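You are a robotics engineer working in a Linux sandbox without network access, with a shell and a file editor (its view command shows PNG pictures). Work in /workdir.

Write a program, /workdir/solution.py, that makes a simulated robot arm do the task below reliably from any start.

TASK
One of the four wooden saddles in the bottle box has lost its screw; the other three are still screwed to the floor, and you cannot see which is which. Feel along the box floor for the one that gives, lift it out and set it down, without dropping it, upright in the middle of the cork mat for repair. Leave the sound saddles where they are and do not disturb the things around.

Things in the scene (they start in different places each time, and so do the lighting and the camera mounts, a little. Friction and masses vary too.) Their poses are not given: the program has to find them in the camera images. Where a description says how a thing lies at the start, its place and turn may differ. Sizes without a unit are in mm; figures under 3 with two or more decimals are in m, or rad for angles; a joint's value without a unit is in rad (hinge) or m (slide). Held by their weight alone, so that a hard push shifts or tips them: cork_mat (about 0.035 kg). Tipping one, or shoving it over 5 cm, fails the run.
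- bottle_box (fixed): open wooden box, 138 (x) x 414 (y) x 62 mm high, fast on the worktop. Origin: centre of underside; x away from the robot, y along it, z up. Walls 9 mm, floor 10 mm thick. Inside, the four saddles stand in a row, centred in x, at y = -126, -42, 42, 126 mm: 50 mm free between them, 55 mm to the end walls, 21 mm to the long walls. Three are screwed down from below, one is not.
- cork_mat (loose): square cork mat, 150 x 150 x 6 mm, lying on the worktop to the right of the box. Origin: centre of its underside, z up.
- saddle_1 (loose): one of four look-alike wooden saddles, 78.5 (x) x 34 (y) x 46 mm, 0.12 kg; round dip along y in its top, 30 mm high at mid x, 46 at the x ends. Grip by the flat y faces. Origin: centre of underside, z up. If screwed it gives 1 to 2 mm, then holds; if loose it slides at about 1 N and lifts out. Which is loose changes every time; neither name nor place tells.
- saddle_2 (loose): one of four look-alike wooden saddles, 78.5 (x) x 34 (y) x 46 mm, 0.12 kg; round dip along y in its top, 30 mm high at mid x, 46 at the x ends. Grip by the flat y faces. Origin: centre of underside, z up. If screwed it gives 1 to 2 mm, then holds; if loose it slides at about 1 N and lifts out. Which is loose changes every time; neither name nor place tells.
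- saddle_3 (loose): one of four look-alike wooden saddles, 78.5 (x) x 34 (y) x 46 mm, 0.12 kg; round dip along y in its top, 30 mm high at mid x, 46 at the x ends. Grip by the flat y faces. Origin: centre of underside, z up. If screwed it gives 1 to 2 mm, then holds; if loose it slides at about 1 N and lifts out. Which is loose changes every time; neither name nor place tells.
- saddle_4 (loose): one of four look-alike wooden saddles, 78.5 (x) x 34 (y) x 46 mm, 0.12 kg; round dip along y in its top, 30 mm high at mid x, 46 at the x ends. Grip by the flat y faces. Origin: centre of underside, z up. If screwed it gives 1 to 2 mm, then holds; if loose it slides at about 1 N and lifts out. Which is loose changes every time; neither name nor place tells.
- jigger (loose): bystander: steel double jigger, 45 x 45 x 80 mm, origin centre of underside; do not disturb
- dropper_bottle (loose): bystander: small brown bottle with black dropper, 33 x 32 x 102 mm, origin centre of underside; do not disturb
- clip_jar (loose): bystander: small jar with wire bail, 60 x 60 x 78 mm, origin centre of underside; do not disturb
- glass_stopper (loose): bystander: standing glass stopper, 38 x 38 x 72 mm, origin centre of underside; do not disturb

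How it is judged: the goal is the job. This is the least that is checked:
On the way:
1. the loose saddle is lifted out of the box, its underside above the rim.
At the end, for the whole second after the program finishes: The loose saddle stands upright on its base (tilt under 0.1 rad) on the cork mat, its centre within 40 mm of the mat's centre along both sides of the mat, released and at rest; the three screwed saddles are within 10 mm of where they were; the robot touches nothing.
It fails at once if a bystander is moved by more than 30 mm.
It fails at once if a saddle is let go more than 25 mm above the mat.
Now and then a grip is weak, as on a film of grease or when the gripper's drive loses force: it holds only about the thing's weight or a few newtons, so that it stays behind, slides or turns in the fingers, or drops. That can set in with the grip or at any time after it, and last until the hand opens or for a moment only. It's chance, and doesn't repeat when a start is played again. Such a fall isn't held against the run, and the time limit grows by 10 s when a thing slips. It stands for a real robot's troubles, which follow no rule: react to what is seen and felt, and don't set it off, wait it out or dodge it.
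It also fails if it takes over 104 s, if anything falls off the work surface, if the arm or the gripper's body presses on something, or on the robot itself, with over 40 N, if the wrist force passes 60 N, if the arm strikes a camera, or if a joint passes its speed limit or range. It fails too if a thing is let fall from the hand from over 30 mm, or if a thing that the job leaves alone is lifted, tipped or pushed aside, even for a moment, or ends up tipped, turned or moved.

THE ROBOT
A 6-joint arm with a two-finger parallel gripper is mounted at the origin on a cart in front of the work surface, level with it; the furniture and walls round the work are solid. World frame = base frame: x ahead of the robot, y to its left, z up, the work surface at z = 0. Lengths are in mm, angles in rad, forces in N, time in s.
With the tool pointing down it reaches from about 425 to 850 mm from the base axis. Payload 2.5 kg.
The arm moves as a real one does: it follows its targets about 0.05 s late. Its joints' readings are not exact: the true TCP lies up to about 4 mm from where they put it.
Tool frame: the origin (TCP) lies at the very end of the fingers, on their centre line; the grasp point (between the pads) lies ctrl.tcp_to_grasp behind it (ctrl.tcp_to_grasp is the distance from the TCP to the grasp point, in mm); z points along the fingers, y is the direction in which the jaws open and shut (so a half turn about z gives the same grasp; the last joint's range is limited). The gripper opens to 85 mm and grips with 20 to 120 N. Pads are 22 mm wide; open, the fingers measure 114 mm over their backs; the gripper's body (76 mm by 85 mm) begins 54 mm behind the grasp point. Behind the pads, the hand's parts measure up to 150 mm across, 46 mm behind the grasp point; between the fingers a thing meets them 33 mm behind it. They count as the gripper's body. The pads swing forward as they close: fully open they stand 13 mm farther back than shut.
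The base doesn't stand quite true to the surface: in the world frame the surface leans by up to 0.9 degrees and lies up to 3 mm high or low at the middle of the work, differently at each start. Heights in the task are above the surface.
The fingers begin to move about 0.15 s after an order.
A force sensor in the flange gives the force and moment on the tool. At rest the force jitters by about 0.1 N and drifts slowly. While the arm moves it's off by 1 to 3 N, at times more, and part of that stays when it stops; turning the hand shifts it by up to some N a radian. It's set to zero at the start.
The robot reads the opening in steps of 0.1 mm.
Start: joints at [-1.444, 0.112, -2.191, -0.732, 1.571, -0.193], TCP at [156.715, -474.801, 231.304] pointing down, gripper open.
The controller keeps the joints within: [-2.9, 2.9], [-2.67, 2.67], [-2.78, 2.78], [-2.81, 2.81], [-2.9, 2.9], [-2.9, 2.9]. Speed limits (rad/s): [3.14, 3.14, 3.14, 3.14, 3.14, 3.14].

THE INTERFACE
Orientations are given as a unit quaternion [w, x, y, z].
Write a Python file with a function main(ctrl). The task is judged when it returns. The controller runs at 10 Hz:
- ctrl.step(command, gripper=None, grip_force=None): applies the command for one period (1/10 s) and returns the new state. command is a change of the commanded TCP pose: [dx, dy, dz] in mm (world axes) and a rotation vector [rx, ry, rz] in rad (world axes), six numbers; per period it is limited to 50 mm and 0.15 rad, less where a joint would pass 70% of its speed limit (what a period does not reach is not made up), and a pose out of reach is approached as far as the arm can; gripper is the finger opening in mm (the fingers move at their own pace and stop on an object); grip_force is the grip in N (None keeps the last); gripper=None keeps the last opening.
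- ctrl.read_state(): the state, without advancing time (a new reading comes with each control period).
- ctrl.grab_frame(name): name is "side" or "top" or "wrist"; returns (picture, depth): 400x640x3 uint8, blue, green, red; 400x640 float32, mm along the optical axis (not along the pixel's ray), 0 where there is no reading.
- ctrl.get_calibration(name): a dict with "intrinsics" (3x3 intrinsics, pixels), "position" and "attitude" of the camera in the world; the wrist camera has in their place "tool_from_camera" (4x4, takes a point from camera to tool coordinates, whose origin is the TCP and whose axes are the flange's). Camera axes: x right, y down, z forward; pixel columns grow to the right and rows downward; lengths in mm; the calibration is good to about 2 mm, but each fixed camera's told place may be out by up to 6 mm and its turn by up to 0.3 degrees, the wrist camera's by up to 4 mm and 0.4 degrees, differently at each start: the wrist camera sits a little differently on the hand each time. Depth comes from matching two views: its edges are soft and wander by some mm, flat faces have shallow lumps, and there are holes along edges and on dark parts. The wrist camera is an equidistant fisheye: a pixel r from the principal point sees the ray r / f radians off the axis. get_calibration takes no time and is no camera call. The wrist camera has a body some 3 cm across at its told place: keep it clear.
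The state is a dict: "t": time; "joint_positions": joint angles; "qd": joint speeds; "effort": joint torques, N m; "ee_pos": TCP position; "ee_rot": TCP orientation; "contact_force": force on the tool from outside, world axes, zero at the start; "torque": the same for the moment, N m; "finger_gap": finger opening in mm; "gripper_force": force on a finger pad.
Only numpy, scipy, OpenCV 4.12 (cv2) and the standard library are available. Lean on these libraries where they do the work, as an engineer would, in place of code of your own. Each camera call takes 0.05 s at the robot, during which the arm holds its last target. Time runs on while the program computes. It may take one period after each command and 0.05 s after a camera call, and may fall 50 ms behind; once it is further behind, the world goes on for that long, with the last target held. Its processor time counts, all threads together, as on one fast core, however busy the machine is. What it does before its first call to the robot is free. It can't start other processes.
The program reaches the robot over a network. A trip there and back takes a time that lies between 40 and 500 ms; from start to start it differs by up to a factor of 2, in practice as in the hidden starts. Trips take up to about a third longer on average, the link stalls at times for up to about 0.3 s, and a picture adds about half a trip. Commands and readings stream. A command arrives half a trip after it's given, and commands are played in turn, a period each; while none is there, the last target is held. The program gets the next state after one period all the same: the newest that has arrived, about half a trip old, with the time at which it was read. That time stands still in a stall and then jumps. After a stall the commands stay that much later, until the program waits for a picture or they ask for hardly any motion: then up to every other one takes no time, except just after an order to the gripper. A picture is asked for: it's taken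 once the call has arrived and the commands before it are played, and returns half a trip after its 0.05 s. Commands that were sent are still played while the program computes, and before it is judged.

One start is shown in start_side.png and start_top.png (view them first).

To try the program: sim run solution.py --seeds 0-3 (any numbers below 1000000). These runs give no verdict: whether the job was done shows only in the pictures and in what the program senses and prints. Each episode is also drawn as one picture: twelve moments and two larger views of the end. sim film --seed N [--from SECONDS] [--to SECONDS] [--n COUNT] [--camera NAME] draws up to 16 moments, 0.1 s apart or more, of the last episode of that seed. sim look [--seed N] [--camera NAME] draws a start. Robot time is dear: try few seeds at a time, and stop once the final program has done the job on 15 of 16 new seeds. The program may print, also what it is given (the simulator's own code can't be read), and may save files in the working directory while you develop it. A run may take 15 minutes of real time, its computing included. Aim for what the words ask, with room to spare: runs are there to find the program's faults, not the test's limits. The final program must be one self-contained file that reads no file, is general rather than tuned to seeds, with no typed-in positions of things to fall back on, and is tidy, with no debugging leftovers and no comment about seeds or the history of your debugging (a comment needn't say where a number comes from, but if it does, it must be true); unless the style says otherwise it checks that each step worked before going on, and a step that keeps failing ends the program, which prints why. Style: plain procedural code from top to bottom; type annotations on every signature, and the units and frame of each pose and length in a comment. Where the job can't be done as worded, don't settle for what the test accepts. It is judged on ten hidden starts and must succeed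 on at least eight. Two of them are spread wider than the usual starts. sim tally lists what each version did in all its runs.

View /workdir/start_side.png

View /workdir/start_top.png

```bash
cd /workdir; ls -la; sim --help; sim run --help; nproc; python3 -c "import matplotlib; print(1)"
```

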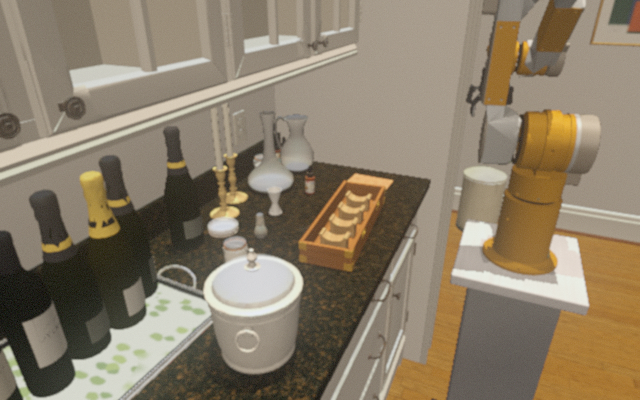

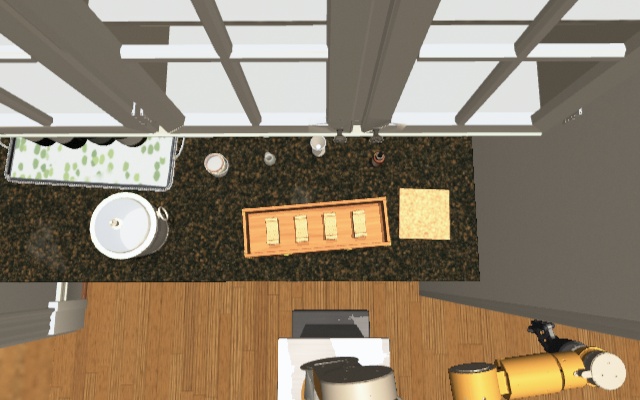

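```text
total 764
drwxr-xr-x  3 agent agent   4096 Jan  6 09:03 .
drwxr-xr-x 23 root  root    4096 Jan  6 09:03 ..
drwxr-xr-x  2 agent agent   4096 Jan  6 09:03 pics
-rw-r--r--  1 agent agent 419900 Jan  1  1970 start_side.png
-rw-r--r--  1 agent agent 346927 Jan  1  1970 start_top.png
usage: sim [-h] {run,look,film,tally} ...

positional arguments:
  {run,look,film,tally}

options:
  -h, --help            show this help message and exit
usage: sim run [-h] [--seeds SEEDS] [--film] program

positional arguments:
  program

options:
  -h, --help     show this help message and exit
  --seeds SEEDS
  --film
4
Traceback (most recent call last):
  File "<string>", line 1, in <module>
    import matplotlib; print(1)
    ^^^^^^^^^^^^^^^^^
ModuleNotFoundError: No module named 'matplotlib'
```

```bash
cd /workdir; mkdir -p data; cat > cap.py <<'E'
import numpy as np, pickle, time, os
def main(ctrl):
    d={}
    print(ctrl.read_state(), ctrl.tcp_to_grasp, [a for a in dir(ctrl) if a[0]!='_'])
    for n in ("top","side","wrist"):
        d[n]=ctrl.grab_frame(n)+(ctrl.get_calibration(n),)
        print(n,d[n][2],ctrl.read_state()['t'])
    d['s']=ctrl.read_state()
    pickle.dump(d,open('data/cap_%d.pkl'%(time.time_ns()),'wb'))
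E
sim run cap.py --seeds 0-3; ls data pics; sim look --help; sim film --help
```

```text
seed 0: ran (2.71 s)
  peaks (forces smoothed over 0.04 s; joint_speed as a share of its limit): {'wrist_N': 0.32, 'joint_speed': 0.0}
  printed:
    {'t': 0.0, 'joint_positions': array([-1.44450964,  0.11645283, -2.19821893, -0.72716869,  1.57079012,
           -0.19256963]), 'qd': array([ 1.16415810e-03, -4.87839002e-03,  4.86883948e-03, -5.91151576e-03,
           -1.89832364e-03, -2.47692766e-05]), 'effort': array([-2.03276032e-01, -2.56060792e+01,  1.99645521e+01, -5.75581681e+00,
           -4.72106246e-05,  2.11613632e-03]), 'ee_pos': array([ 156.12319137, -470.19244102,  224.62936493]), 'ee_rot': array([-0.00609701,  0.81036693, -0.58586317, -0.00570996]), 'contact_force': array([0., 0., 0.]), 'torque': array([-5.77819045e-05, -8.13009856e-04,  4.91798117e-04]), 'gripper_force': 0.0, 'finger_gap': 85.392} 18.700000000000003 ['IKError', 'get_calibration', 'grab_frame', 'read_state', 'step', 'tcp_to_grasp']
    top {'intrinsics': array([[458.69962172,   0.        , 323.58155567],
           [  0.        , 458.69962172, 198.90860026],
           [  0.        ,   0.        ,   1.        ]]), 'position': array([ 350.44517802,   30.07428264, 1340.95602401]), 'attitude': array([-0.06061792,  0.70542845, -0.70394646,  0.05617439])} 0.3333
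    side {'intrinsics': array([[434.49175939,   0.        , 318.37180424],
           [  0.        , 434.49175939, 204.61926955],
           [  0.        ,   0.        ,   1.        ]]), 'position': array([  68.85828647, 1098.31370782,  646.74338145]), 'attitude': array([ 0.11214952, -0.16770878,  0.83579109, -0.51063637])} 0.8
    wrist {'intrinsics': array([[309.70691629,   0.        , 317.67046283],
           [  0.        , 309.70691629, 193.37978212],
           [  0.        ,   0.        ,   1.        ]]), 'tool_from_camera': array([[ 7.38106310e-04, -9.54215717e-01, -2.99118407e-01,
             7.73485887e+01],
           [ 9.99999671e-01,  8.04515244e-04, -9.88739629e-05,
            -1.65200130e+01],
           [ 3.34992407e-04, -2.99118236e-01,  9.54215997e-01,
            -1.41867051e+02],
           [ 0.00000000e+00,  0.00000000e+00,  0.00000000e+00,
             1.00000000e+00]])} 1.2667
seed 1: ran (2.97 s)
  peaks (forces smoothed over 0.04 s; joint_speed as a share of its limit): {'wrist_N': 0.03, 'joint_speed': 0.0}
  printed:
    {'t': 0.0, 'joint_positions': array([-1.44458479,  0.11154035, -2.19107558, -0.72715849,  1.57076398,
           -0.19248404]), 'qd': array([-2.43628270e-04,  3.17470329e-04, -1.67848590e-03,  1.93336174e-05,
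            2.51615423e-03,  2.02146797e-03]), 'effort': array([ 3.13895705e-01, -3.05015865e+01,  2.23763946e+01, -5.84917389e+00,
            2.39732148e-02,  4.91813068e-03]), 'ee_pos': array([ 156.52888176, -473.72827595,  230.22135651]), 'ee_rot': array([-0.00169059,  0.81034592, -0.58594714, -0.00160426]), 'contact_force': array([0., 0., 0.]), 'torque': array([0.00942325, 0.0062818 , 0.00355078]), 'gripper_force': 0.0, 'finger_gap': 85.392} 18.700000000000003 ['IKError', 'get_calibration', 'grab_frame', 'read_state', 'step', 'tcp_to_grasp']
    top {'intrinsics': array([[458.69962172,   0.        , 323.58155567],
           [  0.        , 458.69962172, 198.90860026],
           [  0.        ,   0.        ,   1.        ]]), 'position': array([ 366.45153624,   31.67503205, 1335.96369853]), 'attitude': array([ 0.04323968, -0.69899442,  0.71222396, -0.04768819])} 0.3917
    side {'intrinsics': array([[434.49175939,   0.        , 318.37180424],
           [  0.        , 434.49175939, 204.61926955],
           [  0.        ,   0.        ,   1.        ]]), 'position': array([  94.48335182, 1109.21002994,  662.90431195]), 'attitude': array([ 0.09747112, -0.16676911,  0.84028237, -0.50656982])} 0.9417
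    wrist {'intrinsics': array([[309.70691629,   0.        , 317.67046283],
           [  0.        , 309.70691629, 193.37978212],
           [  0.        ,   0.        ,   1.        ]]), 'tool_from_camera': array([[ 7.38106310e-04, -9.54215717e-01, -2.99118407e-01,
             7.73487809e+01],
           [ 9.99999671e-01,  8.04515244e-04, -9.88739629e-05,
            -1.65227922e+01],
           [ 3.34992407e-04, -2.99118236e-01,  9.54215997e-01,
            -1.41865319e+02],
           [ 0.00000000e+00,  0.00000000e+00,  0.00000000e+00,
             1.00000000e+00]])} 1.5
seed 2: ran (3.01 s)
  peaks (forces smoothed over 0.04 s; joint_speed as a share of its limit): {'wrist_N': 0.03, 'joint_speed': 0.0}
  printed:
    {'t': 0.0, 'joint_positions': array([-1.44439411,  0.11154142, -2.19105508, -0.72711897,  1.57077917,
           -0.19245799]), 'qd': array([-0.00064449, -0.00091672,  0.00220095,  0.00075426,  0.00149086,
           -0.00171997]), 'effort': array([-2.10997902e-01, -3.02261738e+01,  2.25068524e+01, -5.86280877e+00,
            1.03545380e-03, -3.74508720e-03]), 'ee_pos': array([ 156.62266492, -473.6975703 ,  230.22113183]), 'ee_rot': array([-0.00170294,  0.81039412, -0.58588044, -0.00160576]), 'contact_force': array([0., 0., 0.]), 'torque': array([-0.00014466,  0.00136899,  0.00103235]), 'gripper_force': 0.0, 'finger_gap': 85.392} 18.700000000000003 ['IKError', 'get_calibration', 'grab_frame', 'read_state', 'step', 'tcp_to_grasp']
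    top {'intrinsics': array([[458.69962172,   0.        , 323.58155567],
           [  0.        , 458.69962172, 198.90860026],
           [  0.        ,   0.        ,   1.        ]]), 'position': array([ 332.55089747,    8.88060797, 1361.25338537]), 'attitude': array([ 0.06329816, -0.69387189,  0.71540061, -0.05231752])} 0.4083
    side {'intrinsics': array([[434.49175939,   0.        , 318.37180424],
           [  0.        , 434.49175939, 204.61926955],
           [  0.        ,   0.        ,   1.        ]]), 'position': array([  89.61874128, 1096.76899431,  662.60773221]), 'attitude': array([ 0.11781947, -0.16703045,  0.83971715, -0.50308499])} 0.9667
    wrist {'intrinsics': array([[309.70691629,   0.        , 317.67046283],
           [  0.        , 309.70691629, 193.37978212],
           [  0.        ,   0.        ,   1.        ]]), 'tool_from_camera': array([[ 7.38106310e-04, -9.54215717e-01, -2.99118407e-01,
             7.73497407e+01],
           [ 9.99999671e-01,  8.04515244e-04, -9.88739629e-05,
            -1.65298521e+01],
           [ 3.34992407e-04, -2.99118236e-01,  9.54215997e-01,
            -1.41861465e+02],
           [ 0.00000000e+00,  0.00000000e+00,  0.00000000e+00,
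             1.00000000e+00]])} 1.5417
seed 3: refused: no start without overlap: the arm at home: finger and stub_wall (stub_wall_c3) overlap by 1.10 mm
4 run; prints shown for 3 of 4 runs
data:
cap_1799227133263244155.pkl
cap_1799227133356833725.pkl
cap_1799227133362237223.pkl

pics:
usage: sim look [-h] [--seed SEED] [--camera CAMERA]

options:
  -h, --help       show this help message and exit
  --seed SEED
  --camera CAMERA
usage: sim film [-h] [--seed SEED] [--from START] [--to STOP] [--n N]
                [--camera CAMERA]

options:
  -h, --help       show this help message and exit
  --seed SEED
  --from START
  --to STOP
  --n N
  --camera CAMERA
```

```bash
cd /workdir; cat > viz.py <<'E'
import numpy as np, pickle, glob, cv2
from scipy.spatial.transform import Rotation as R
def rot(q): return R.from_quat([q[1],q[2],q[3],q[0]]).as_matrix()
def cloud(fr):
    im,d,c=fr; K=c['intrinsics']; v,u=np.mgrid[:400,:640]
    P=np.stack([(u-K[0,2])/K[0,0]*d,(v-K[1,2])/K[1,1]*d,d],-1)
    return P@rot(c['attitude']).T+c['position']
if __name__=="__main__":
  rows=[]
  for f in sorted(glob.glob('data/cap*')):
    D=pickle.load(open(f,'rb'))
    P=cloud(D['top']); z=P[...,2]
    h=cv2.applyColorMap(np.clip((z+20)*2,0,255).astype(np.uint8),cv2.COLORMAP_TURBO); h[D['top'][1]==0]=0
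    rows.append(np.hstack([D['top'][0],h,D['wrist'][0]]))
  cv2.imwrite('v.png',np.vstack(rows))
  # plan view of highest points
  D=pickle.load(open(sorted(glob.glob('data/cap*'))[0],'rb'))
  im=np.zeros((700,1000,3),np.uint8); im2=np.zeros((500,700,3),np.uint8)
  for n in('top','side'):
    P=cloud(D[n])[D[n][1]>0]; P=P[(P[:,2]>-30)]; P=P[np.argsort(P[:,2])]
    r=(600-P[:,0]/2).astype(int); c=(500-P[:,1]/2).astype(int); ok=(r>=0)&(r<700)&(c>=0)&(c<1000)
    col=cv2.applyColorMap(np.clip(P[:,2]/4+10,0,255).astype(np.uint8)[:,None],cv2.COLORMAP_TURBO)[:,0]
    im[r[ok],c[ok]]=col[ok]
    r=(480-P[:,2]/2.5).astype(int); c=(100+P[:,0]/2).astype(int); ok=(r>=0)&(r<500)&(c>=0)&(c<700)&(abs(P[:,1]+100)<300)
    im2[r[ok],c[ok]]=255
  for x in range(-200,1200,100): cv2.putText(im,str(x),(0,600-x//2),0,.4,(255,255,255));cv2.putText(im2,str(x),(100+x//2,495),0,.3,(0,255,255))
  for y in range(-900,1000,100): cv2.putText(im,str(y),(500-y//2,690),0,.4,(255,255,255));cv2.putText(im2,str(y),(0,int(480-y/2.5)),0,.3,(0,255,255))
  cv2.imwrite('v2.png',np.hstack([im,np.vstack([im2,np.zeros((200,700,3),np.uint8)])]))
E
python3 viz.py
```

View /workdir/v.png

View /workdir/v2.png

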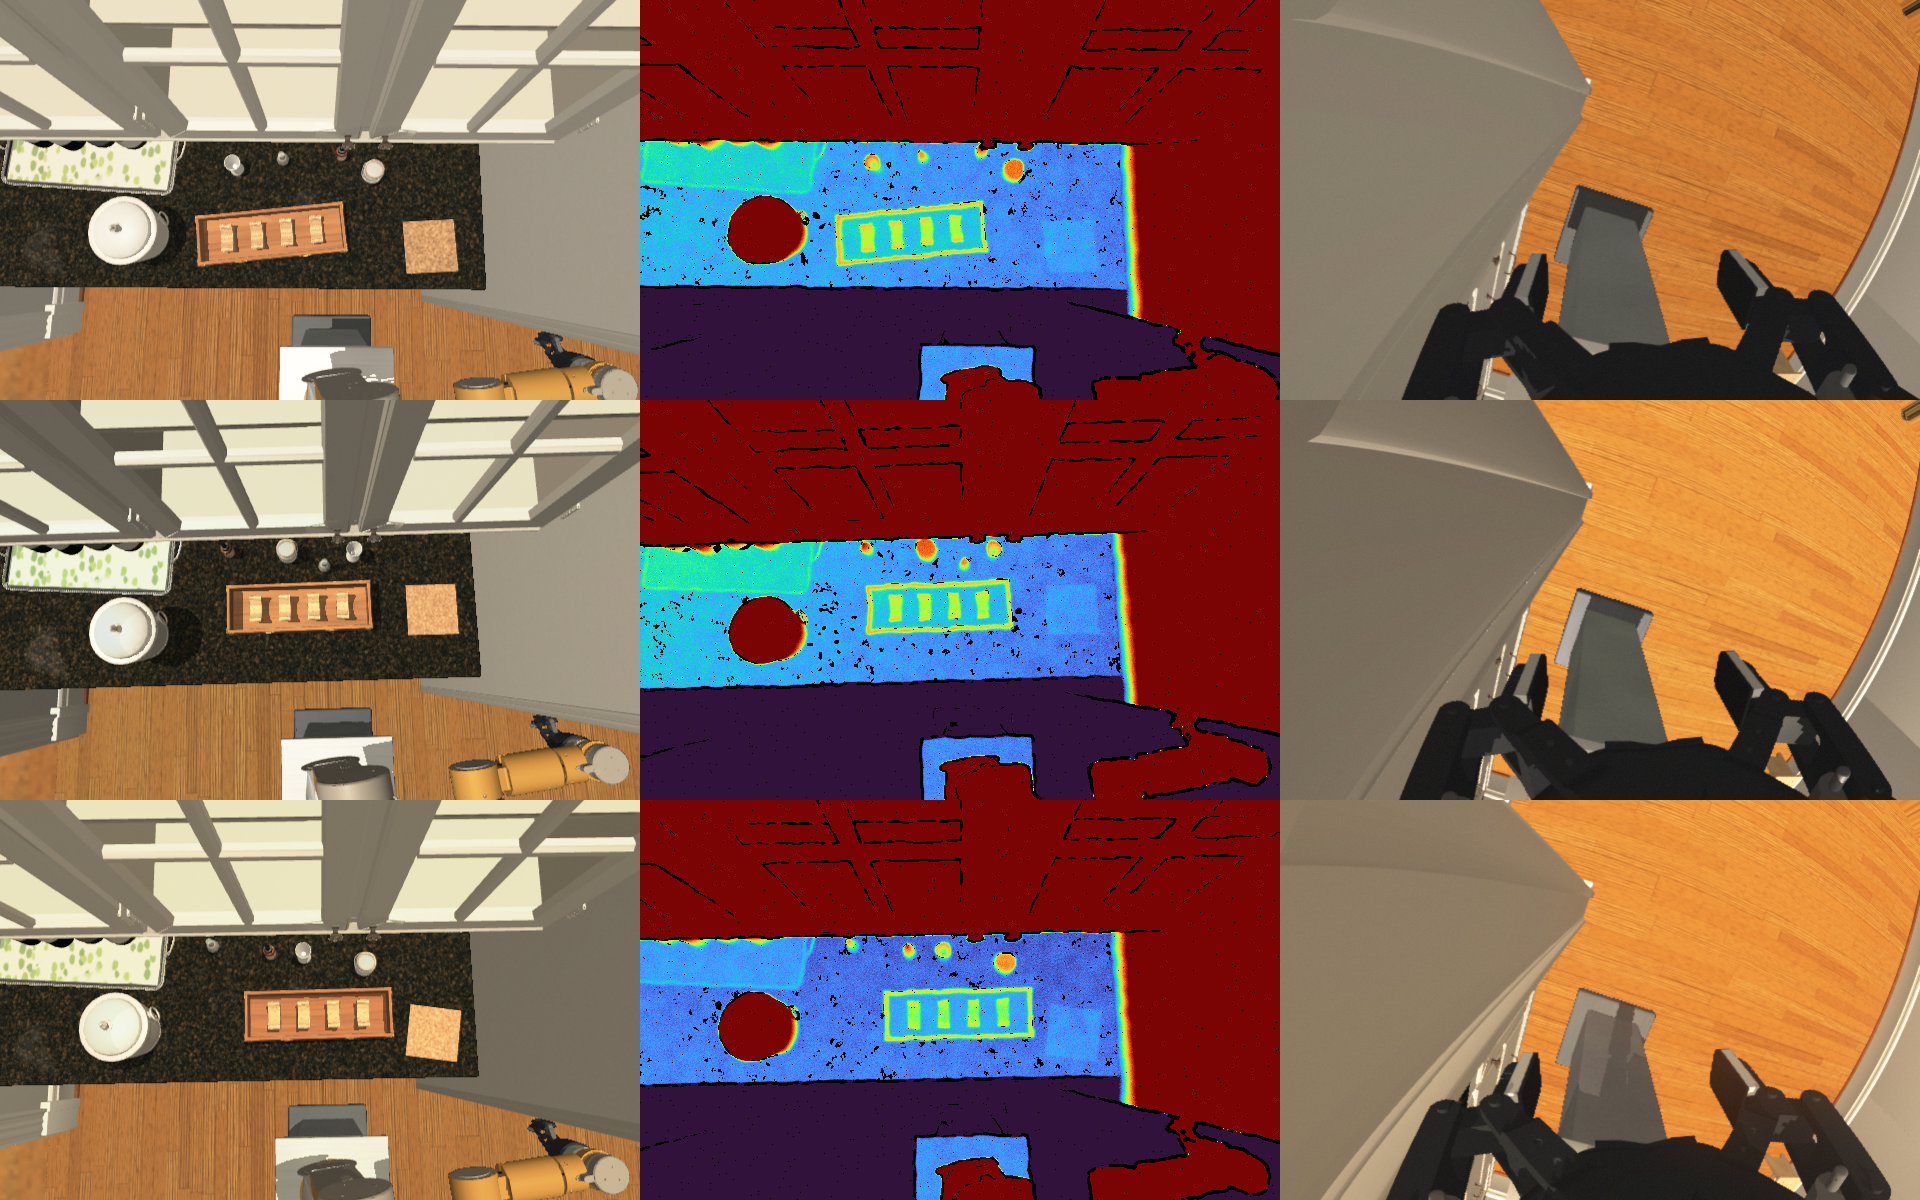

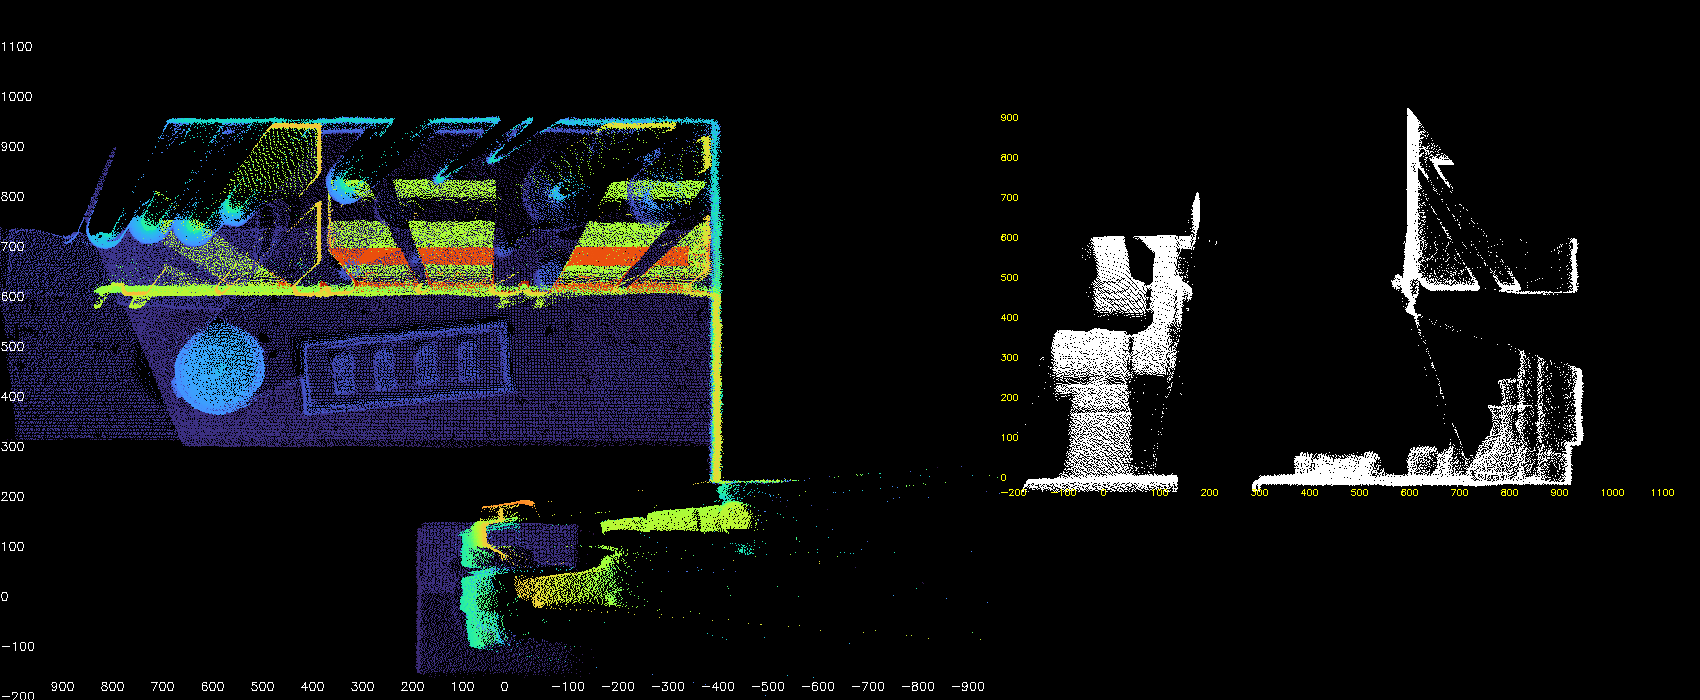

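```bash
cd /workdir; cat > kin.py <<'E'
import numpy as np, pickle, time
from scipy.spatial.transform import Rotation as R
def main(ctrl):
    log=[]; fr=[]
    def mv(d,r,n,g=None):
        for i in range(n):
            log.append(ctrl.step(list(np.array(d)/n)+list(np.array(r)/n),g))
        for i in range(5): log.append(ctrl.step([0]*6))
        s=log[-1]; print(np.round(s['ee_pos']),np.round(s['joint_positions'],2),np.round(s['contact_force'],1),s['t'])
    def snap():
        fr.append({n:ctrl.grab_frame(n)+(ctrl.get_calibration(n),) for n in('top','side','wrist')}|{'s':ctrl.read_state()})
    mv([-80,0,0],[0,0,0],8)
    mv([0,50,60],[0,0,0],8)
    mv([0,0,0],[0.3,0,0],5);mv([0,0,0],[-0.3,0,0],5)
    mv([0,0,0],[0,0.3,0],5);mv([0,0,0],[0,-0.3,0],5)
    mv([0,0,0],[0,0,.5],5)
    mv([0,50,0],[0,0,0],8)
    mv([0,40,0],[0,0,0],8)
    snap()
    pickle.dump((log,fr),open('data/kin.pkl','wb'))
E
sim run kin.py --seeds 1; ls pics
```

```text
seed 1: ran (13.19 s)
  peaks (forces smoothed over 0.04 s; joint_speed as a share of its limit): {'wrist_N': 1.94, 'joint_speed': 0.33}
  printed:
    [  76. -475.  231.] [-1.61  0.06 -2.25 -0.74  1.57 -0.36] [0.7 0.2 0.1] 1.1333
    [  77. -425.  293.] [-1.61 -0.22 -2.25 -0.47  1.57 -0.36] [-0.7  0.3 -0.6] 2.4333
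    [  76. -425.  290.] [-1.61 -0.04 -1.9   0.01  1.56 -0.36] [ 1.3  0.2 -1.1] 3.425
    [  77. -424.  292.] [-1.61 -0.22 -2.25 -0.47  1.57 -0.36] [-0.7 -0.1 -0.5] 4.4333
    [  77. -425.  291.] [-1.46 -0.15 -2.21 -0.45  1.27 -0.2 ] [ 0.9 -0.3 -0.7] 5.4333
    [  76. -425.  292.] [-1.62 -0.22 -2.25 -0.47  1.57 -0.36] [0.2 0.8 0.1] 6.4333
    [  77. -425.  292.] [-1.62 -0.22 -2.25 -0.47  1.57 -0.86] [1.7 2.3 0.5] 7.4333
    [  77. -374.  292.] [-1.62 -0.39 -2.36 -0.4   1.57 -0.87] [ 1.6  2.  -0.1] 8.7333
    [  77. -334.  292.] [-1.63 -0.55 -2.43 -0.31  1.57 -0.88] [ 1.6  1.8 -0.3] 10.0333
seed 1 drawn, picture: /workdir/pics/film_5_1.png
1 run
film_5_1.png
```

View /workdir/pics/film_5_1.png

```bash
cd /workdir; cat > fit.py <<'E'
import numpy as np,pickle
from scipy.optimize import least_squares
from scipy.spatial.transform import Rotation as R
from viz import *
log,fr=pickle.load(open('data/kin.pkl','rb'))
def fk(q,p):
    h,a2,a3,d4,d5,d6,a1=p
    Rz=lambda a:R.from_rotvec([0,0,a]).as_matrix(); Ry=lambda a:R.from_rotvec([0,a,0]).as_matrix()
    A=Rz(q[0]); o=A@[a1,0,h]; pts=[o]
    A=A@Ry(q[1]); o=o+A@[0,0,a2];pts.append(o)
    A=A@Ry(-q[2]); o=o+A@[0,0,a3];pts.append(o)
    A=A@Ry(q[3]); o=o+A@[0,d4,0];pts.append(o);o=o+A@[0,0,d5];pts.append(o)
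    A=A@Rz(q[4]); o=o+A@[0,-d6,0];pts.append(o)
    return np.array(pts)
if __name__=="__main__":
  r=least_squares(lambda p:np.concatenate([fk(s['joint_positions'],p)[-1]-s['ee_pos'] for s in log]),[200,400,400,95,95,250,0])
  print(r.x,np.abs(r.fun).max()); print(fk(log[0]['joint_positions'],r.x))
  for s in log[:30]: print(s['t'],s['ee_pos'].round(1),s['contact_force'].round(1))
  cv2.imwrite('v.png',cv2.resize(np.hstack([fr[0]['top'][0],fr[0]['side'][0]]),None,fx=1.5,fy=1.5))
E
python3 fit.py
```

View /workdir/v.png

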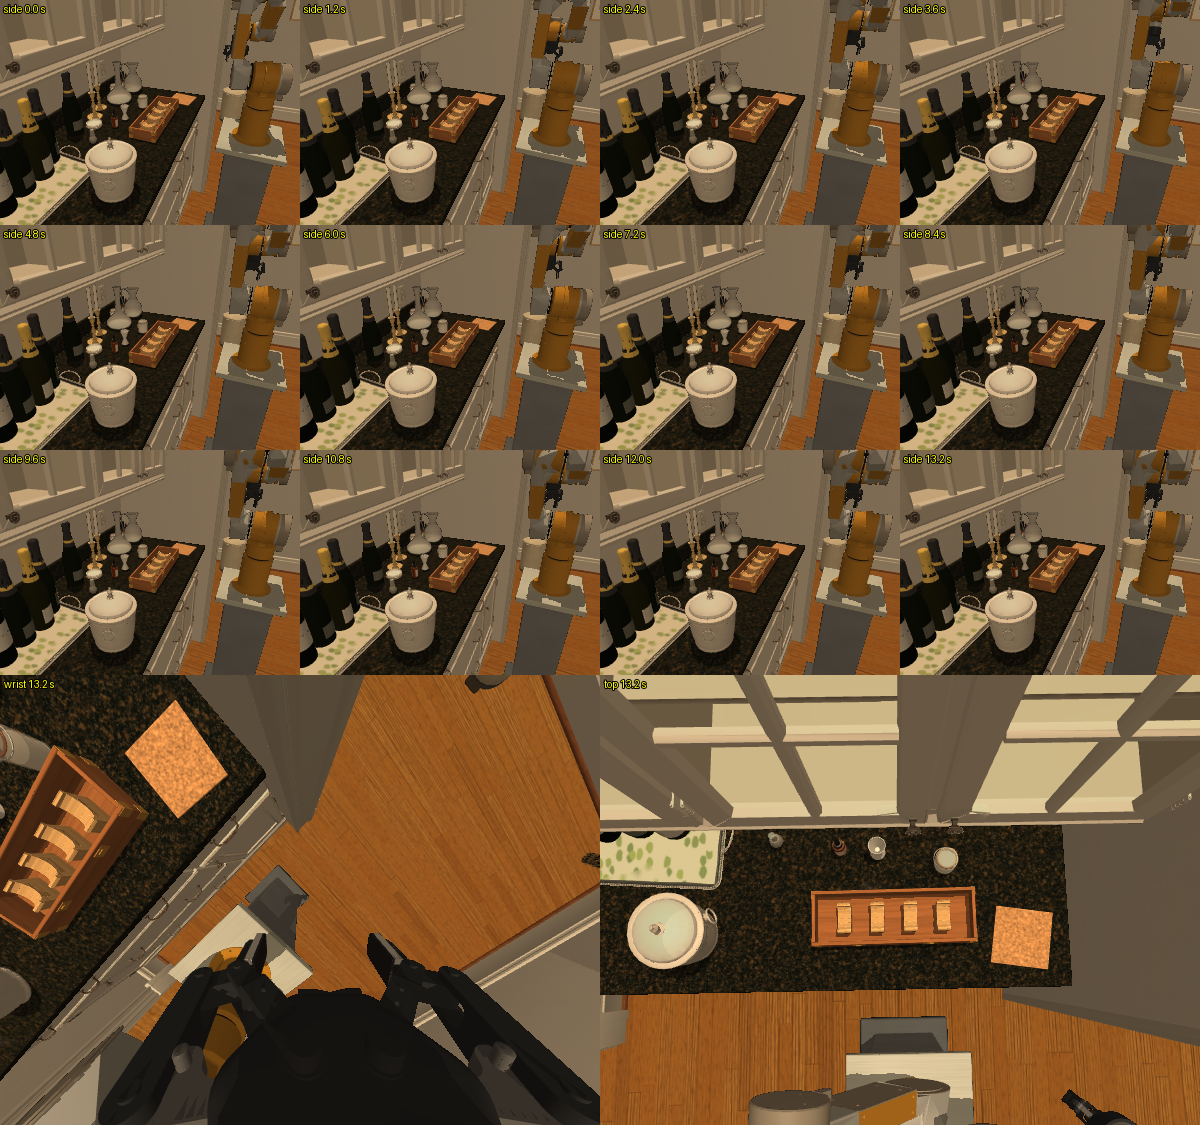

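```text
[3.13800000e+02 3.54040000e+02 3.01580000e+02 9.56600000e+01
 2.26980000e+02 2.32840000e+02 3.25387732e-13] 3.979039320256561e-13
[[ 4.09587433e-14 -3.22799562e-13  3.13800000e+02]
 [ 4.96053908e+00 -3.90944574e+01  6.65639932e+02]
 [ 3.32026670e+01 -2.61673223e+02  4.64116803e+02]
 [ 1.28101777e+02 -2.49631855e+02  4.64116803e+02]
 [ 1.56672966e+02 -4.74803985e+02  4.63058827e+02]
 [ 1.56528882e+02 -4.73728276e+02  2.30221357e+02]]
0.0 [ 156.5 -473.7  230.2] [0. 0. 0.]
0.0333 [ 156.5 -473.7  230.2] [-0.  -0.1  0.1]
0.125 [ 156.5 -473.7  230.2] [ 0.   0.2 -0. ]
0.2333 [ 156.  -473.8  230.4] [ 3.   0.1 -0.6]
0.3333 [ 146.3 -474.8  231.4] [0.2 0.  0.7]
0.4333 [ 136.1 -474.7  231.3] [0.  0.4 0. ]
0.5333 [ 125.9 -474.8  231.4] [-0.6  0.7  0.5]
0.6333 [ 115.9 -474.8  231.4] [ 0.3  0.6 -0.4]
0.7333 [ 105.9 -474.8  231.4] [-0.4  0.6 -1.1]
0.8333 [  95.9 -474.8  231.4] [0.3 0.5 0.1]
0.9333 [  85.9 -474.8  231.4] [-0.3  0.8 -0.3]
1.0333 [  76.2 -474.8  231.3] [-2.3 -0.2  0.9]
1.1333 [  75.9 -474.8  231.4] [0.7 0.2 0.1]
1.2333 [  76.2 -474.7  231.3] [0.5 0.3 0.2]
1.3333 [  76.4 -474.7  231.4] [0.6 0.2 0.6]
1.4333 [  76.6 -474.7  231.4] [0.7 0.2 0.4]
1.5333 [  76.6 -474.4  231.5] [ 0.7 -1.2 -0.1]
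1.6333 [  77.2 -468.6  238.7] [ 0.9  0.9 -0.2]
1.7333 [  77.3 -462.7  247.5] [ 0.6  0.8 -0.1]
1.8333 [  77.5 -456.3  255.1] [-0.1  0.3  0.4]
1.9333 [  77.5 -450.   262.6] [ 1.1  0.5 -0.3]
2.0333 [  77.5 -443.6  270.1] [ 0.5  0.7 -0.1]
2.125 [  77.6 -437.3  276.3] [-0.1  0.3 -0.1]
2.2333 [  77.6 -430.1  284. ] [ 1.3  0.4 -0.4]
2.3333 [  77.7 -424.6  291.7] [-0.3  1.9  0.4]
2.4333 [  77.2 -424.6  292.5] [-0.7  0.3 -0.6]
2.5333 [  77.  -424.8  291.9] [-0.5  0.6  0.3]
2.6333 [  76.8 -424.6  291.2] [-0.   0.5 -0.2]
2.7333 [  76.8 -424.6  291.1] [-0.2  0.7 -0.4]
2.8333 [  76.9 -424.   290.7] [-0.5  2.6  0.2]
```

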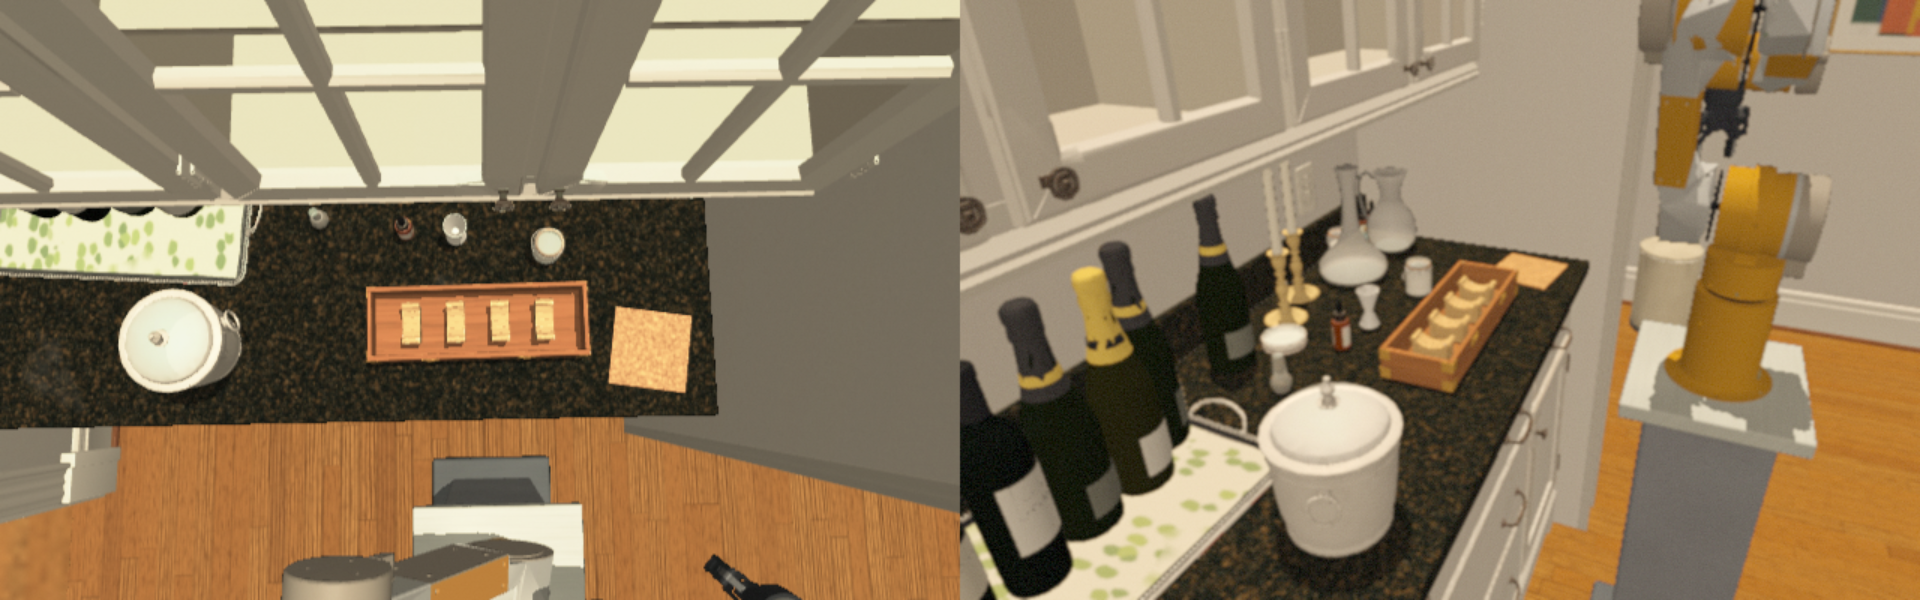

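```bash
cd /workdir; cat > top.py <<'E'
import numpy as np, cv2, pickle, glob
from viz import *
for f in sorted(glob.glob('data/cap*')):
    D=pickle.load(open(f,'rb')); im,d,c=D['top']; P=cloud(D['top'])
    m=(d>0)&(abs(P[...,2])<25)&(P[...,0]>250)
    Q=P[m]; k=np.ones(len(Q),bool)
    for t in (10,5,3,3):
        A=np.c_[Q[:,:2],np.ones(len(Q))]; pl=np.linalg.lstsq(A[k],Q[k,2],rcond=None)[0]; k=abs(A@pl-Q[:,2])<t
    h=P[...,2]-P[...,:2]@pl[:2]-pl[2]
    print(pl,(A@pl-Q[:,2])[k].std(), 'front',np.percentile(Q[k,0],.5))
    W=P[(d>0)&(P[...,2]>100)&(P[...,2]<400)&(P[...,1]<-300)&(P[...,0]>205)]
    print('wall y',np.percentile(W[:,1],[5,50,95]),'x',np.percentile(W[:,0],[.2,1,5]))
    W=P[(d>0)&(P[...,2]>350)&(P[...,2]<600)&(P[...,1]>-300)&(P[...,0]>300)]
    print('cab',np.percentile(W[:,0],[0,.2,1,5]))
    mk=((h>25)&(h<75)&(d>0)&(P[...,0]>250)).astype(np.uint8)
    n,l,st,_=cv2.connectedComponentsWithStats(mk)
    for i in range(1,n):
        if st[i,4]>300: print(st[i],cv2.minAreaRect(P[l==i][:,:2].astype(np.float32)))
    hsv=cv2.cvtColor(im,cv2.COLOR_BGR2HSV)
    mk=((h>-3)&(h<14)&(d>0)&(P[...,0]>250)&(hsv[...,2]>100)).astype(np.uint8)
    n,l,st,_=cv2.connectedComponentsWithStats(mk)
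    for i in range(1,n):
        if st[i,4]>300: print('m',st[i],cv2.minAreaRect(P[l==i][:,:2].astype(np.float32)),np.median(hsv[l==i],0),np.median(h[l==i]))
E
python3 top.py
cat > look.py <<'E'
import numpy as np, pickle, time, cv2
from scipy.spatial.transform import Rotation as R
def rot(q): return R.from_quat([q[1],q[2],q[3],q[0]])
def down(y): return R.from_euler('z',y)*R.from_euler('x',np.pi)
def main(ctrl):
    log=[]; fr=[]
    im,d=ctrl.grab_frame('top'); c=ctrl.get_calibration('top'); top=(im,d,c)
    K=c['intrinsics']; v,u=np.mgrid[:400,:640]
    P=np.stack([(u-K[0,2])/K[0,0]*d,(v-K[1,2])/K[1,1]*d,d],-1)@rot(c['attitude']).as_matrix().T+c['position']
    mk=((P[...,2]>30)&(P[...,2]<75)&(d>0)&(P[...,0]>250)).astype(np.uint8)
    n,l,st,_=cv2.connectedComponentsWithStats(mk)
    for i in range(1,n):
        r=cv2.minAreaRect(P[l==i][:,:2].astype(np.float32))
        if abs(max(r[1])-414)<30 and abs(min(r[1])-138)<30: ctr=np.array(r[0]); yaw=np.radians((r[2]+45)%90-45)
    print(ctr,yaw)
    cmd=[np.array([156.715,-474.801,231.304]),down(-1.252)]
    def mv(p,y,n,g=None,w=0):
        dp=np.array(p)-cmd[0]; dr=(down(y)*cmd[1].inv()).as_rotvec()
        s=np.diff((1-np.cos(np.linspace(0,np.pi,n+1)))/2)
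        for a in s: log.append(ctrl.step(list(dp*a)+list(dr*a),g))
        cmd[:]=np.array(p,float),down(y)
        for i in range(w): log.append(ctrl.step([0]*6))
        s=log[-1]; print(p,np.round(s['ee_pos'],1),np.round(s['joint_positions'],2),np.round(s['contact_force'],1),s['t'],s['finger_gap'])
    def snap(ns=('wrist',)):
        fr.append({n:ctrl.grab_frame(n)+(ctrl.get_calibration(n),) for n in ns}|{'s':ctrl.read_state()})
    mv([70,-297,320],-1.252,15,52)
    mv([200,-230,320],-.3,12)
    mv([300,-80,320],0,10)
    ey=np.array([-np.sin(yaw),np.cos(yaw)]);ex=np.array([np.cos(yaw),np.sin(yaw)])
    mv([400,-200,180],0,12,w=8);snap()
    mv([*(ctr-30*ex),170],yaw,12,w=8);snap(('wrist','side','top'))
    mv([*(ctr-42*ey),85],yaw,12,w=8);snap(('wrist','side','top'))
    mv([*(ctr-42*ey),85],yaw,2,0,w=15);snap()
    mv([*(ctr+126*ey),85],yaw,12,85,w=8);snap()
    pickle.dump((log,fr,top),open('data/look_%d.pkl'%ctr[1],'wb'))
E
sim run look.py --seeds 0-2
```

```text
[0.00554631 0.01034957 1.42333968] 1.6504354976224775 front 321.60212519345066
wall y [-437.15983594 -433.95660412 -430.81937866] x [207.34006005 216.8474875  247.44601116]
cab [589.78867269 595.2219747  614.57234077 616.86001963]
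[ 482  145   17  169 1061] ((491.1083679199219, -430.6541748046875), (10.069877624511719, 481.4532775878906), 89.96324157714844)
[362 158  22  25 337] ((653.7590942382812, -103.32260131835938), (60.14078903198242, 72.1402816772461), 86.84600830078125)
[ 195  201  154   65 1904] ((470.2406005859375, 189.64071655273438), (149.76422119140625, 430.5167541503906), 5.640957832336426)
[309 214  15  29 327] ((484.8027038574219, 61.72172546386719), (81.55947875976562, 38.46881866455078), 5.871371269226074)
[280 217  14  29 346] ((475.7873840332031, 144.38128662109375), (80.47840881347656, 37.22800827026367), 1.4094805717468262)
[249 220  16  29 346] ((466.45147705078125, 230.3132781982422), (83.61299896240234, 37.81464767456055), 6.493983745574951)
[219 223  16  30 398] ((456.43890380859375, 312.9699401855469), (81.56517791748047, 43.046390533447266), 7.106772422790527)
m [   1  142  181   54 7170] ((664.8009643554688, 728.4588623046875), (532.6378784179688, 159.08612060546875), 89.40293884277344) [ 24.  36. 244.] 6.012713514819373
m [ 203  208  140   52 3283] ((469.8000183105469, 187.5679931640625), (116.77310943603516, 396.0302734375), 5.808423042297363) [ 13. 148. 215.] 9.509423764763383
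m [ 403  219   56   55 2697] ((436.0235595703125, -269.822265625), (152.12351989746094, 152.36622619628906), 3.1685850620269775) [ 15. 127. 216.] 5.602130503987492
[ 0.01203538  0.01332318 -2.45758832] 1.6563476329451734 front 323.32667815406984
wall y [-436.7885898  -433.84988539 -430.3797911 ] x [208.2677641  219.49300127 250.56980094]
cab [588.80243975 593.10127918 612.02715055 614.52544596]
[ 473  133   21  168 1034] ((493.2804260253906, -431.4241638183594), (485.776611328125, 13.811155319213867), 0.9664130806922913)
[276 139  22  23 325] ((701.50830078125, 132.14830017089844), (63.977264404296875, 63.09744644165039), 3.9226794242858887)
[ 226  178  147   57 1844] ((533.446533203125, 100.35820770263672), (152.0016326904297, 423.71038818359375), 0.9964949488639832)
[335 190  15  29 340] ((534.5804443359375, -27.162952423095703), (41.286590576171875, 82.43295288085938), 88.02857208251953)
[277 193  15  28 329] ((533.4703979492188, 142.45919799804688), (83.16698455810547, 38.867340087890625), 2.279381275177002)
[308 192  13  28 305] ((533.636962890625, 54.92644119262695), (35.483402252197266, 79.99568939208984), 88.57107543945312)
[249 194  14  28 335] ((532.3311157226562, 226.46653747558594), (38.66300964355469, 81.57923889160156), 89.70951080322266)
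m [   0  142  175   54 6835] ((662.7471923828125, 742.3970336914062), (160.7568817138672, 537.0762329101562), 0.19414804875850677) [ 33.  27. 242.] 6.501258452076801
m [472 150  15 150 337] ((470.982421875, -430.03955078125), (441.1262512207031, 10.087475776672363), 0.030284736305475235) [ 19.  44. 156.] 4.82064810564966
m [ 405  184   54   52 2533] ((516.861328125, -293.64276123046875), (151.45545959472656, 152.86441040039062), 89.68780517578125) [ 15. 130. 233.] 5.126143938082517
m [ 233  187  134   41 3035] ((532.5130004882812, 98.7313461303711), (114.19883728027344, 393.46392822265625), 0.43454262614250183) [ 13. 152. 215.] 8.79914831901025
[-0.00669818  0.00383161  1.83940351] 1.6449222943505277 front 314.6901669830964
wall y [-428.32868421 -425.72608884 -423.29589414] x [207.8095824  217.75082135 248.54595605]
cab [588.60948913 592.98162856 612.4965781  614.99707031]
[ 471  132   21  167 1085] ((486.5511474609375, -424.4628601074219), (472.756591796875, 20.599227905273438), 1.8205082416534424)
[ 243  187  152   54 1828] ((494.4770812988281, 37.982208251953125), (148.4800262451172, 431.11468505859375), 0.3850450813770294)
[356 197  14  30 355] ((496.99072265625, -89.43313598632812), (84.50725555419922, 36.661468505859375), 1.4155064821243286)
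[297 199  13  30 337] ((494.7606201171875, 81.46896362304688), (34.71965789794922, 83.94548797607422), 89.37671661376953)
[327 198  14  30 336] ((496.28277587890625, -5.810468673706055), (37.33319854736328, 84.1539077758789), 88.99161529541016)
[267 200  14  30 381] ((493.3995056152344, 166.12155151367188), (37.70901870727539, 84.0413589477539), 89.4178237915039)
m [   0  137  171   54 6937] ((651.82666015625, 725.1146240234375), (158.50094604492188, 506.8616027832031), 0.27614420652389526) [ 28.  42. 242.] 5.861497363990399
m [ 250  193  137   43 3290] ((493.7682189941406, 38.81632995605469), (114.85076141357422, 396.50079345703125), 0.7669888138771057) [ 12. 158. 211.] 9.391142684737815
m [ 405  204   56   58 2682] ((434.925537109375, -295.58514404296875), (152.73370361328125, 152.73367309570312), 81.67437744140625) [ 16. 131. 244.] 6.201949147474286
seed 0: ran (19.44 s)
  peaks (forces smoothed over 0.04 s; joint_speed as a share of its limit): {'wrist_N': 2.49, 'joint_speed': 0.41}
  printed:
    [470.33618164 190.65853882] 0.09596526218153999
    [70, -297, 320] [  80.6 -317.2  308.7] [-1.62 -0.64 -2.4  -0.19  1.57 -0.37] [ 0.1 -0.3  0.7] 1.825 51.984
    [200, -230, 320] [ 175.8 -241.2  319.3] [-1.27 -0.76 -2.39 -0.05  1.57 -0.79] [-6.  -2.3  0.6] 3.025 51.984
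    [300, -80, 320] [ 274.  -118.4  320. ] [-0.73 -0.77 -2.39 -0.05  1.57 -0.66] [-8.2 -2.6 -0.1] 4.025 51.984
    [400, -200, 180] [ 400.1 -200.3  180.2] [-0.68  0.13 -2.43 -0.99  1.57 -0.68] [-8.1 -3.5 -0.4] 6.0333 51.984
    [np.float64(440.474215631613), np.float64(187.78399779819435), 170] [440.4 186.8 170.2] [ 0.2   0.23 -2.35 -1.01  1.57  0.1 ] [-8.7 -4.2  0.1] 8.5083 51.984
    [np.float64(474.36053906885604), np.float64(148.85178640574256), 85] [474.2 147.9  84.7] [ 0.11  0.57 -2.34 -1.34  1.57  0.01] [-8.2 -4.2 -0.3] 11.9333 51.984
    [np.float64(474.36053906885604), np.float64(148.85178640574256), 85] [474.4 147.9  85.1] [ 0.11  0.57 -2.34 -1.34  1.57  0.01] [-8.5 -4.3 -0.2] 15.05 0.0
    [np.float64(458.26310935593193), np.float64(316.07879605620985), 85] [458.  315.2  84.9] [ 0.43  0.64 -2.13 -1.2   1.57  0.33] [-8.8 -4.9 -0.1] 17.5167 84.96000000000001
seed 1: ran (20.31 s)
  peaks (forces smoothed over 0.04 s; joint_speed as a share of its limit): {'wrist_N': 1.69, 'joint_speed': 0.41}
  printed:
    [493.44366455  36.69798279] 0.002270403346015721
    [70, -297, 320] [  83.8 -324.3  307.8] [-1.61 -0.61 -2.4  -0.22  1.57 -0.36] [0.1 0.6 0.8] 1.8917 51.984
    [200, -230, 320] [ 168.  -245.4  319.9] [-1.3  -0.77 -2.39 -0.05  1.57 -0.76] [ 2.1  3.9 -1.8] 3.0917 51.984
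    [300, -80, 320] [ 265.8 -130.8  320.3] [-0.79 -0.78 -2.39 -0.05  1.57 -0.69] [ 2.4  5.9 -1. ] 4.0917 51.984
    [400, -200, 180] [ 400.3 -200.5  180.3] [-0.68  0.13 -2.43 -0.99  1.57 -0.68] [ 1.6  6.4 -0. ] 6.0917 51.984
    [np.float64(463.4437418717183), np.float64(36.629870746222046), 170] [463.4  36.7 170.1] [-0.13  0.2  -2.39 -1.03  1.57 -0.13] [1.4 5.9 0.1] 8.6583 51.984
    [np.float64(493.53902140939067), np.float64(-5.301908962602134), 85] [493.7  -5.4  84.8] [-0.21  0.57 -2.35 -1.35  1.57 -0.21] [2.  5.4 0.4] 12.3333 51.984
    [np.float64(493.53902140939067), np.float64(-5.301908962602134), 85] [493.5  -5.4  85. ] [-0.21  0.57 -2.35 -1.35  1.57 -0.21] [2.  5.7 0.6] 15.7167 0.0
    [np.float64(493.15759397495293), np.float64(162.69765804015015), 85] [493.1 162.9  85. ] [ 0.13  0.59 -2.26 -1.28  1.57  0.13] [2.1 5.9 0.4] 18.275 84.96000000000001
seed 2: ran (20.48 s, 0.05 s of it while the program computed)
  peaks (forces smoothed over 0.04 s; joint_speed as a share of its limit): {'wrist_N': 2.32, 'joint_speed': 0.41}
  printed:
    [533.83270264 103.09506989] 0.008528288092287931
    [70, -297, 320] [  84.4 -325.4  307. ] [-1.61 -0.6  -2.4  -0.23  1.57 -0.35] [-0.2  0.4 -0.1] 1.9583 51.984
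    [200, -230, 320] [ 168.  -245.4  319.8] [-1.3  -0.77 -2.39 -0.05  1.57 -0.76] [0.9 1.  0.5] 3.1583 51.984
    [300, -80, 320] [ 264.6 -132.7  320.4] [-0.79 -0.78 -2.39 -0.04  1.57 -0.69] [-1.3  1.9 -0.5] 4.15 51.984
    [400, -200, 180] [ 400.3 -200.4  180.3] [-0.68  0.13 -2.43 -0.99  1.57 -0.68] [-0.4  2.4  0.2] 6.1583 51.984
    [np.float64(503.8337936055732), np.float64(102.83922434385835), 170] [503.7 102.9 170.1] [ 0.01  0.31 -2.23 -0.97  1.57  0.01] [-0.   1.5 -0.5] 8.7333 51.984
    [np.float64(534.1908863946725), np.float64(61.09659724165009), 85] [534.2  61.1  84.8] [-0.07  0.62 -2.2  -1.24  1.57 -0.07] [-0.2  1.7  0.2] 12.4333 51.984
    [np.float64(534.1908863946725), np.float64(61.09659724165009), 85] [534.3  61.1  85.1] [-0.07  0.61 -2.2  -1.24  1.57 -0.07] [-0.4  1.9  0. ] 15.8583 0.0
    [np.float64(532.7581513628575), np.float64(229.09048781606538), 85] [532.7 229.2  85. ] [ 0.24  0.67 -2.04 -1.14  1.57  0.23] [-0.   1.9  0.7] 18.4417 84.96000000000001
seed 0 drawn, picture: /workdir/pics/film_8_0.png
seed 1 drawn, picture: /workdir/pics/film_8_1.png
seed 2 drawn, picture: /workdir/pics/film_8_2.png
3 run
```

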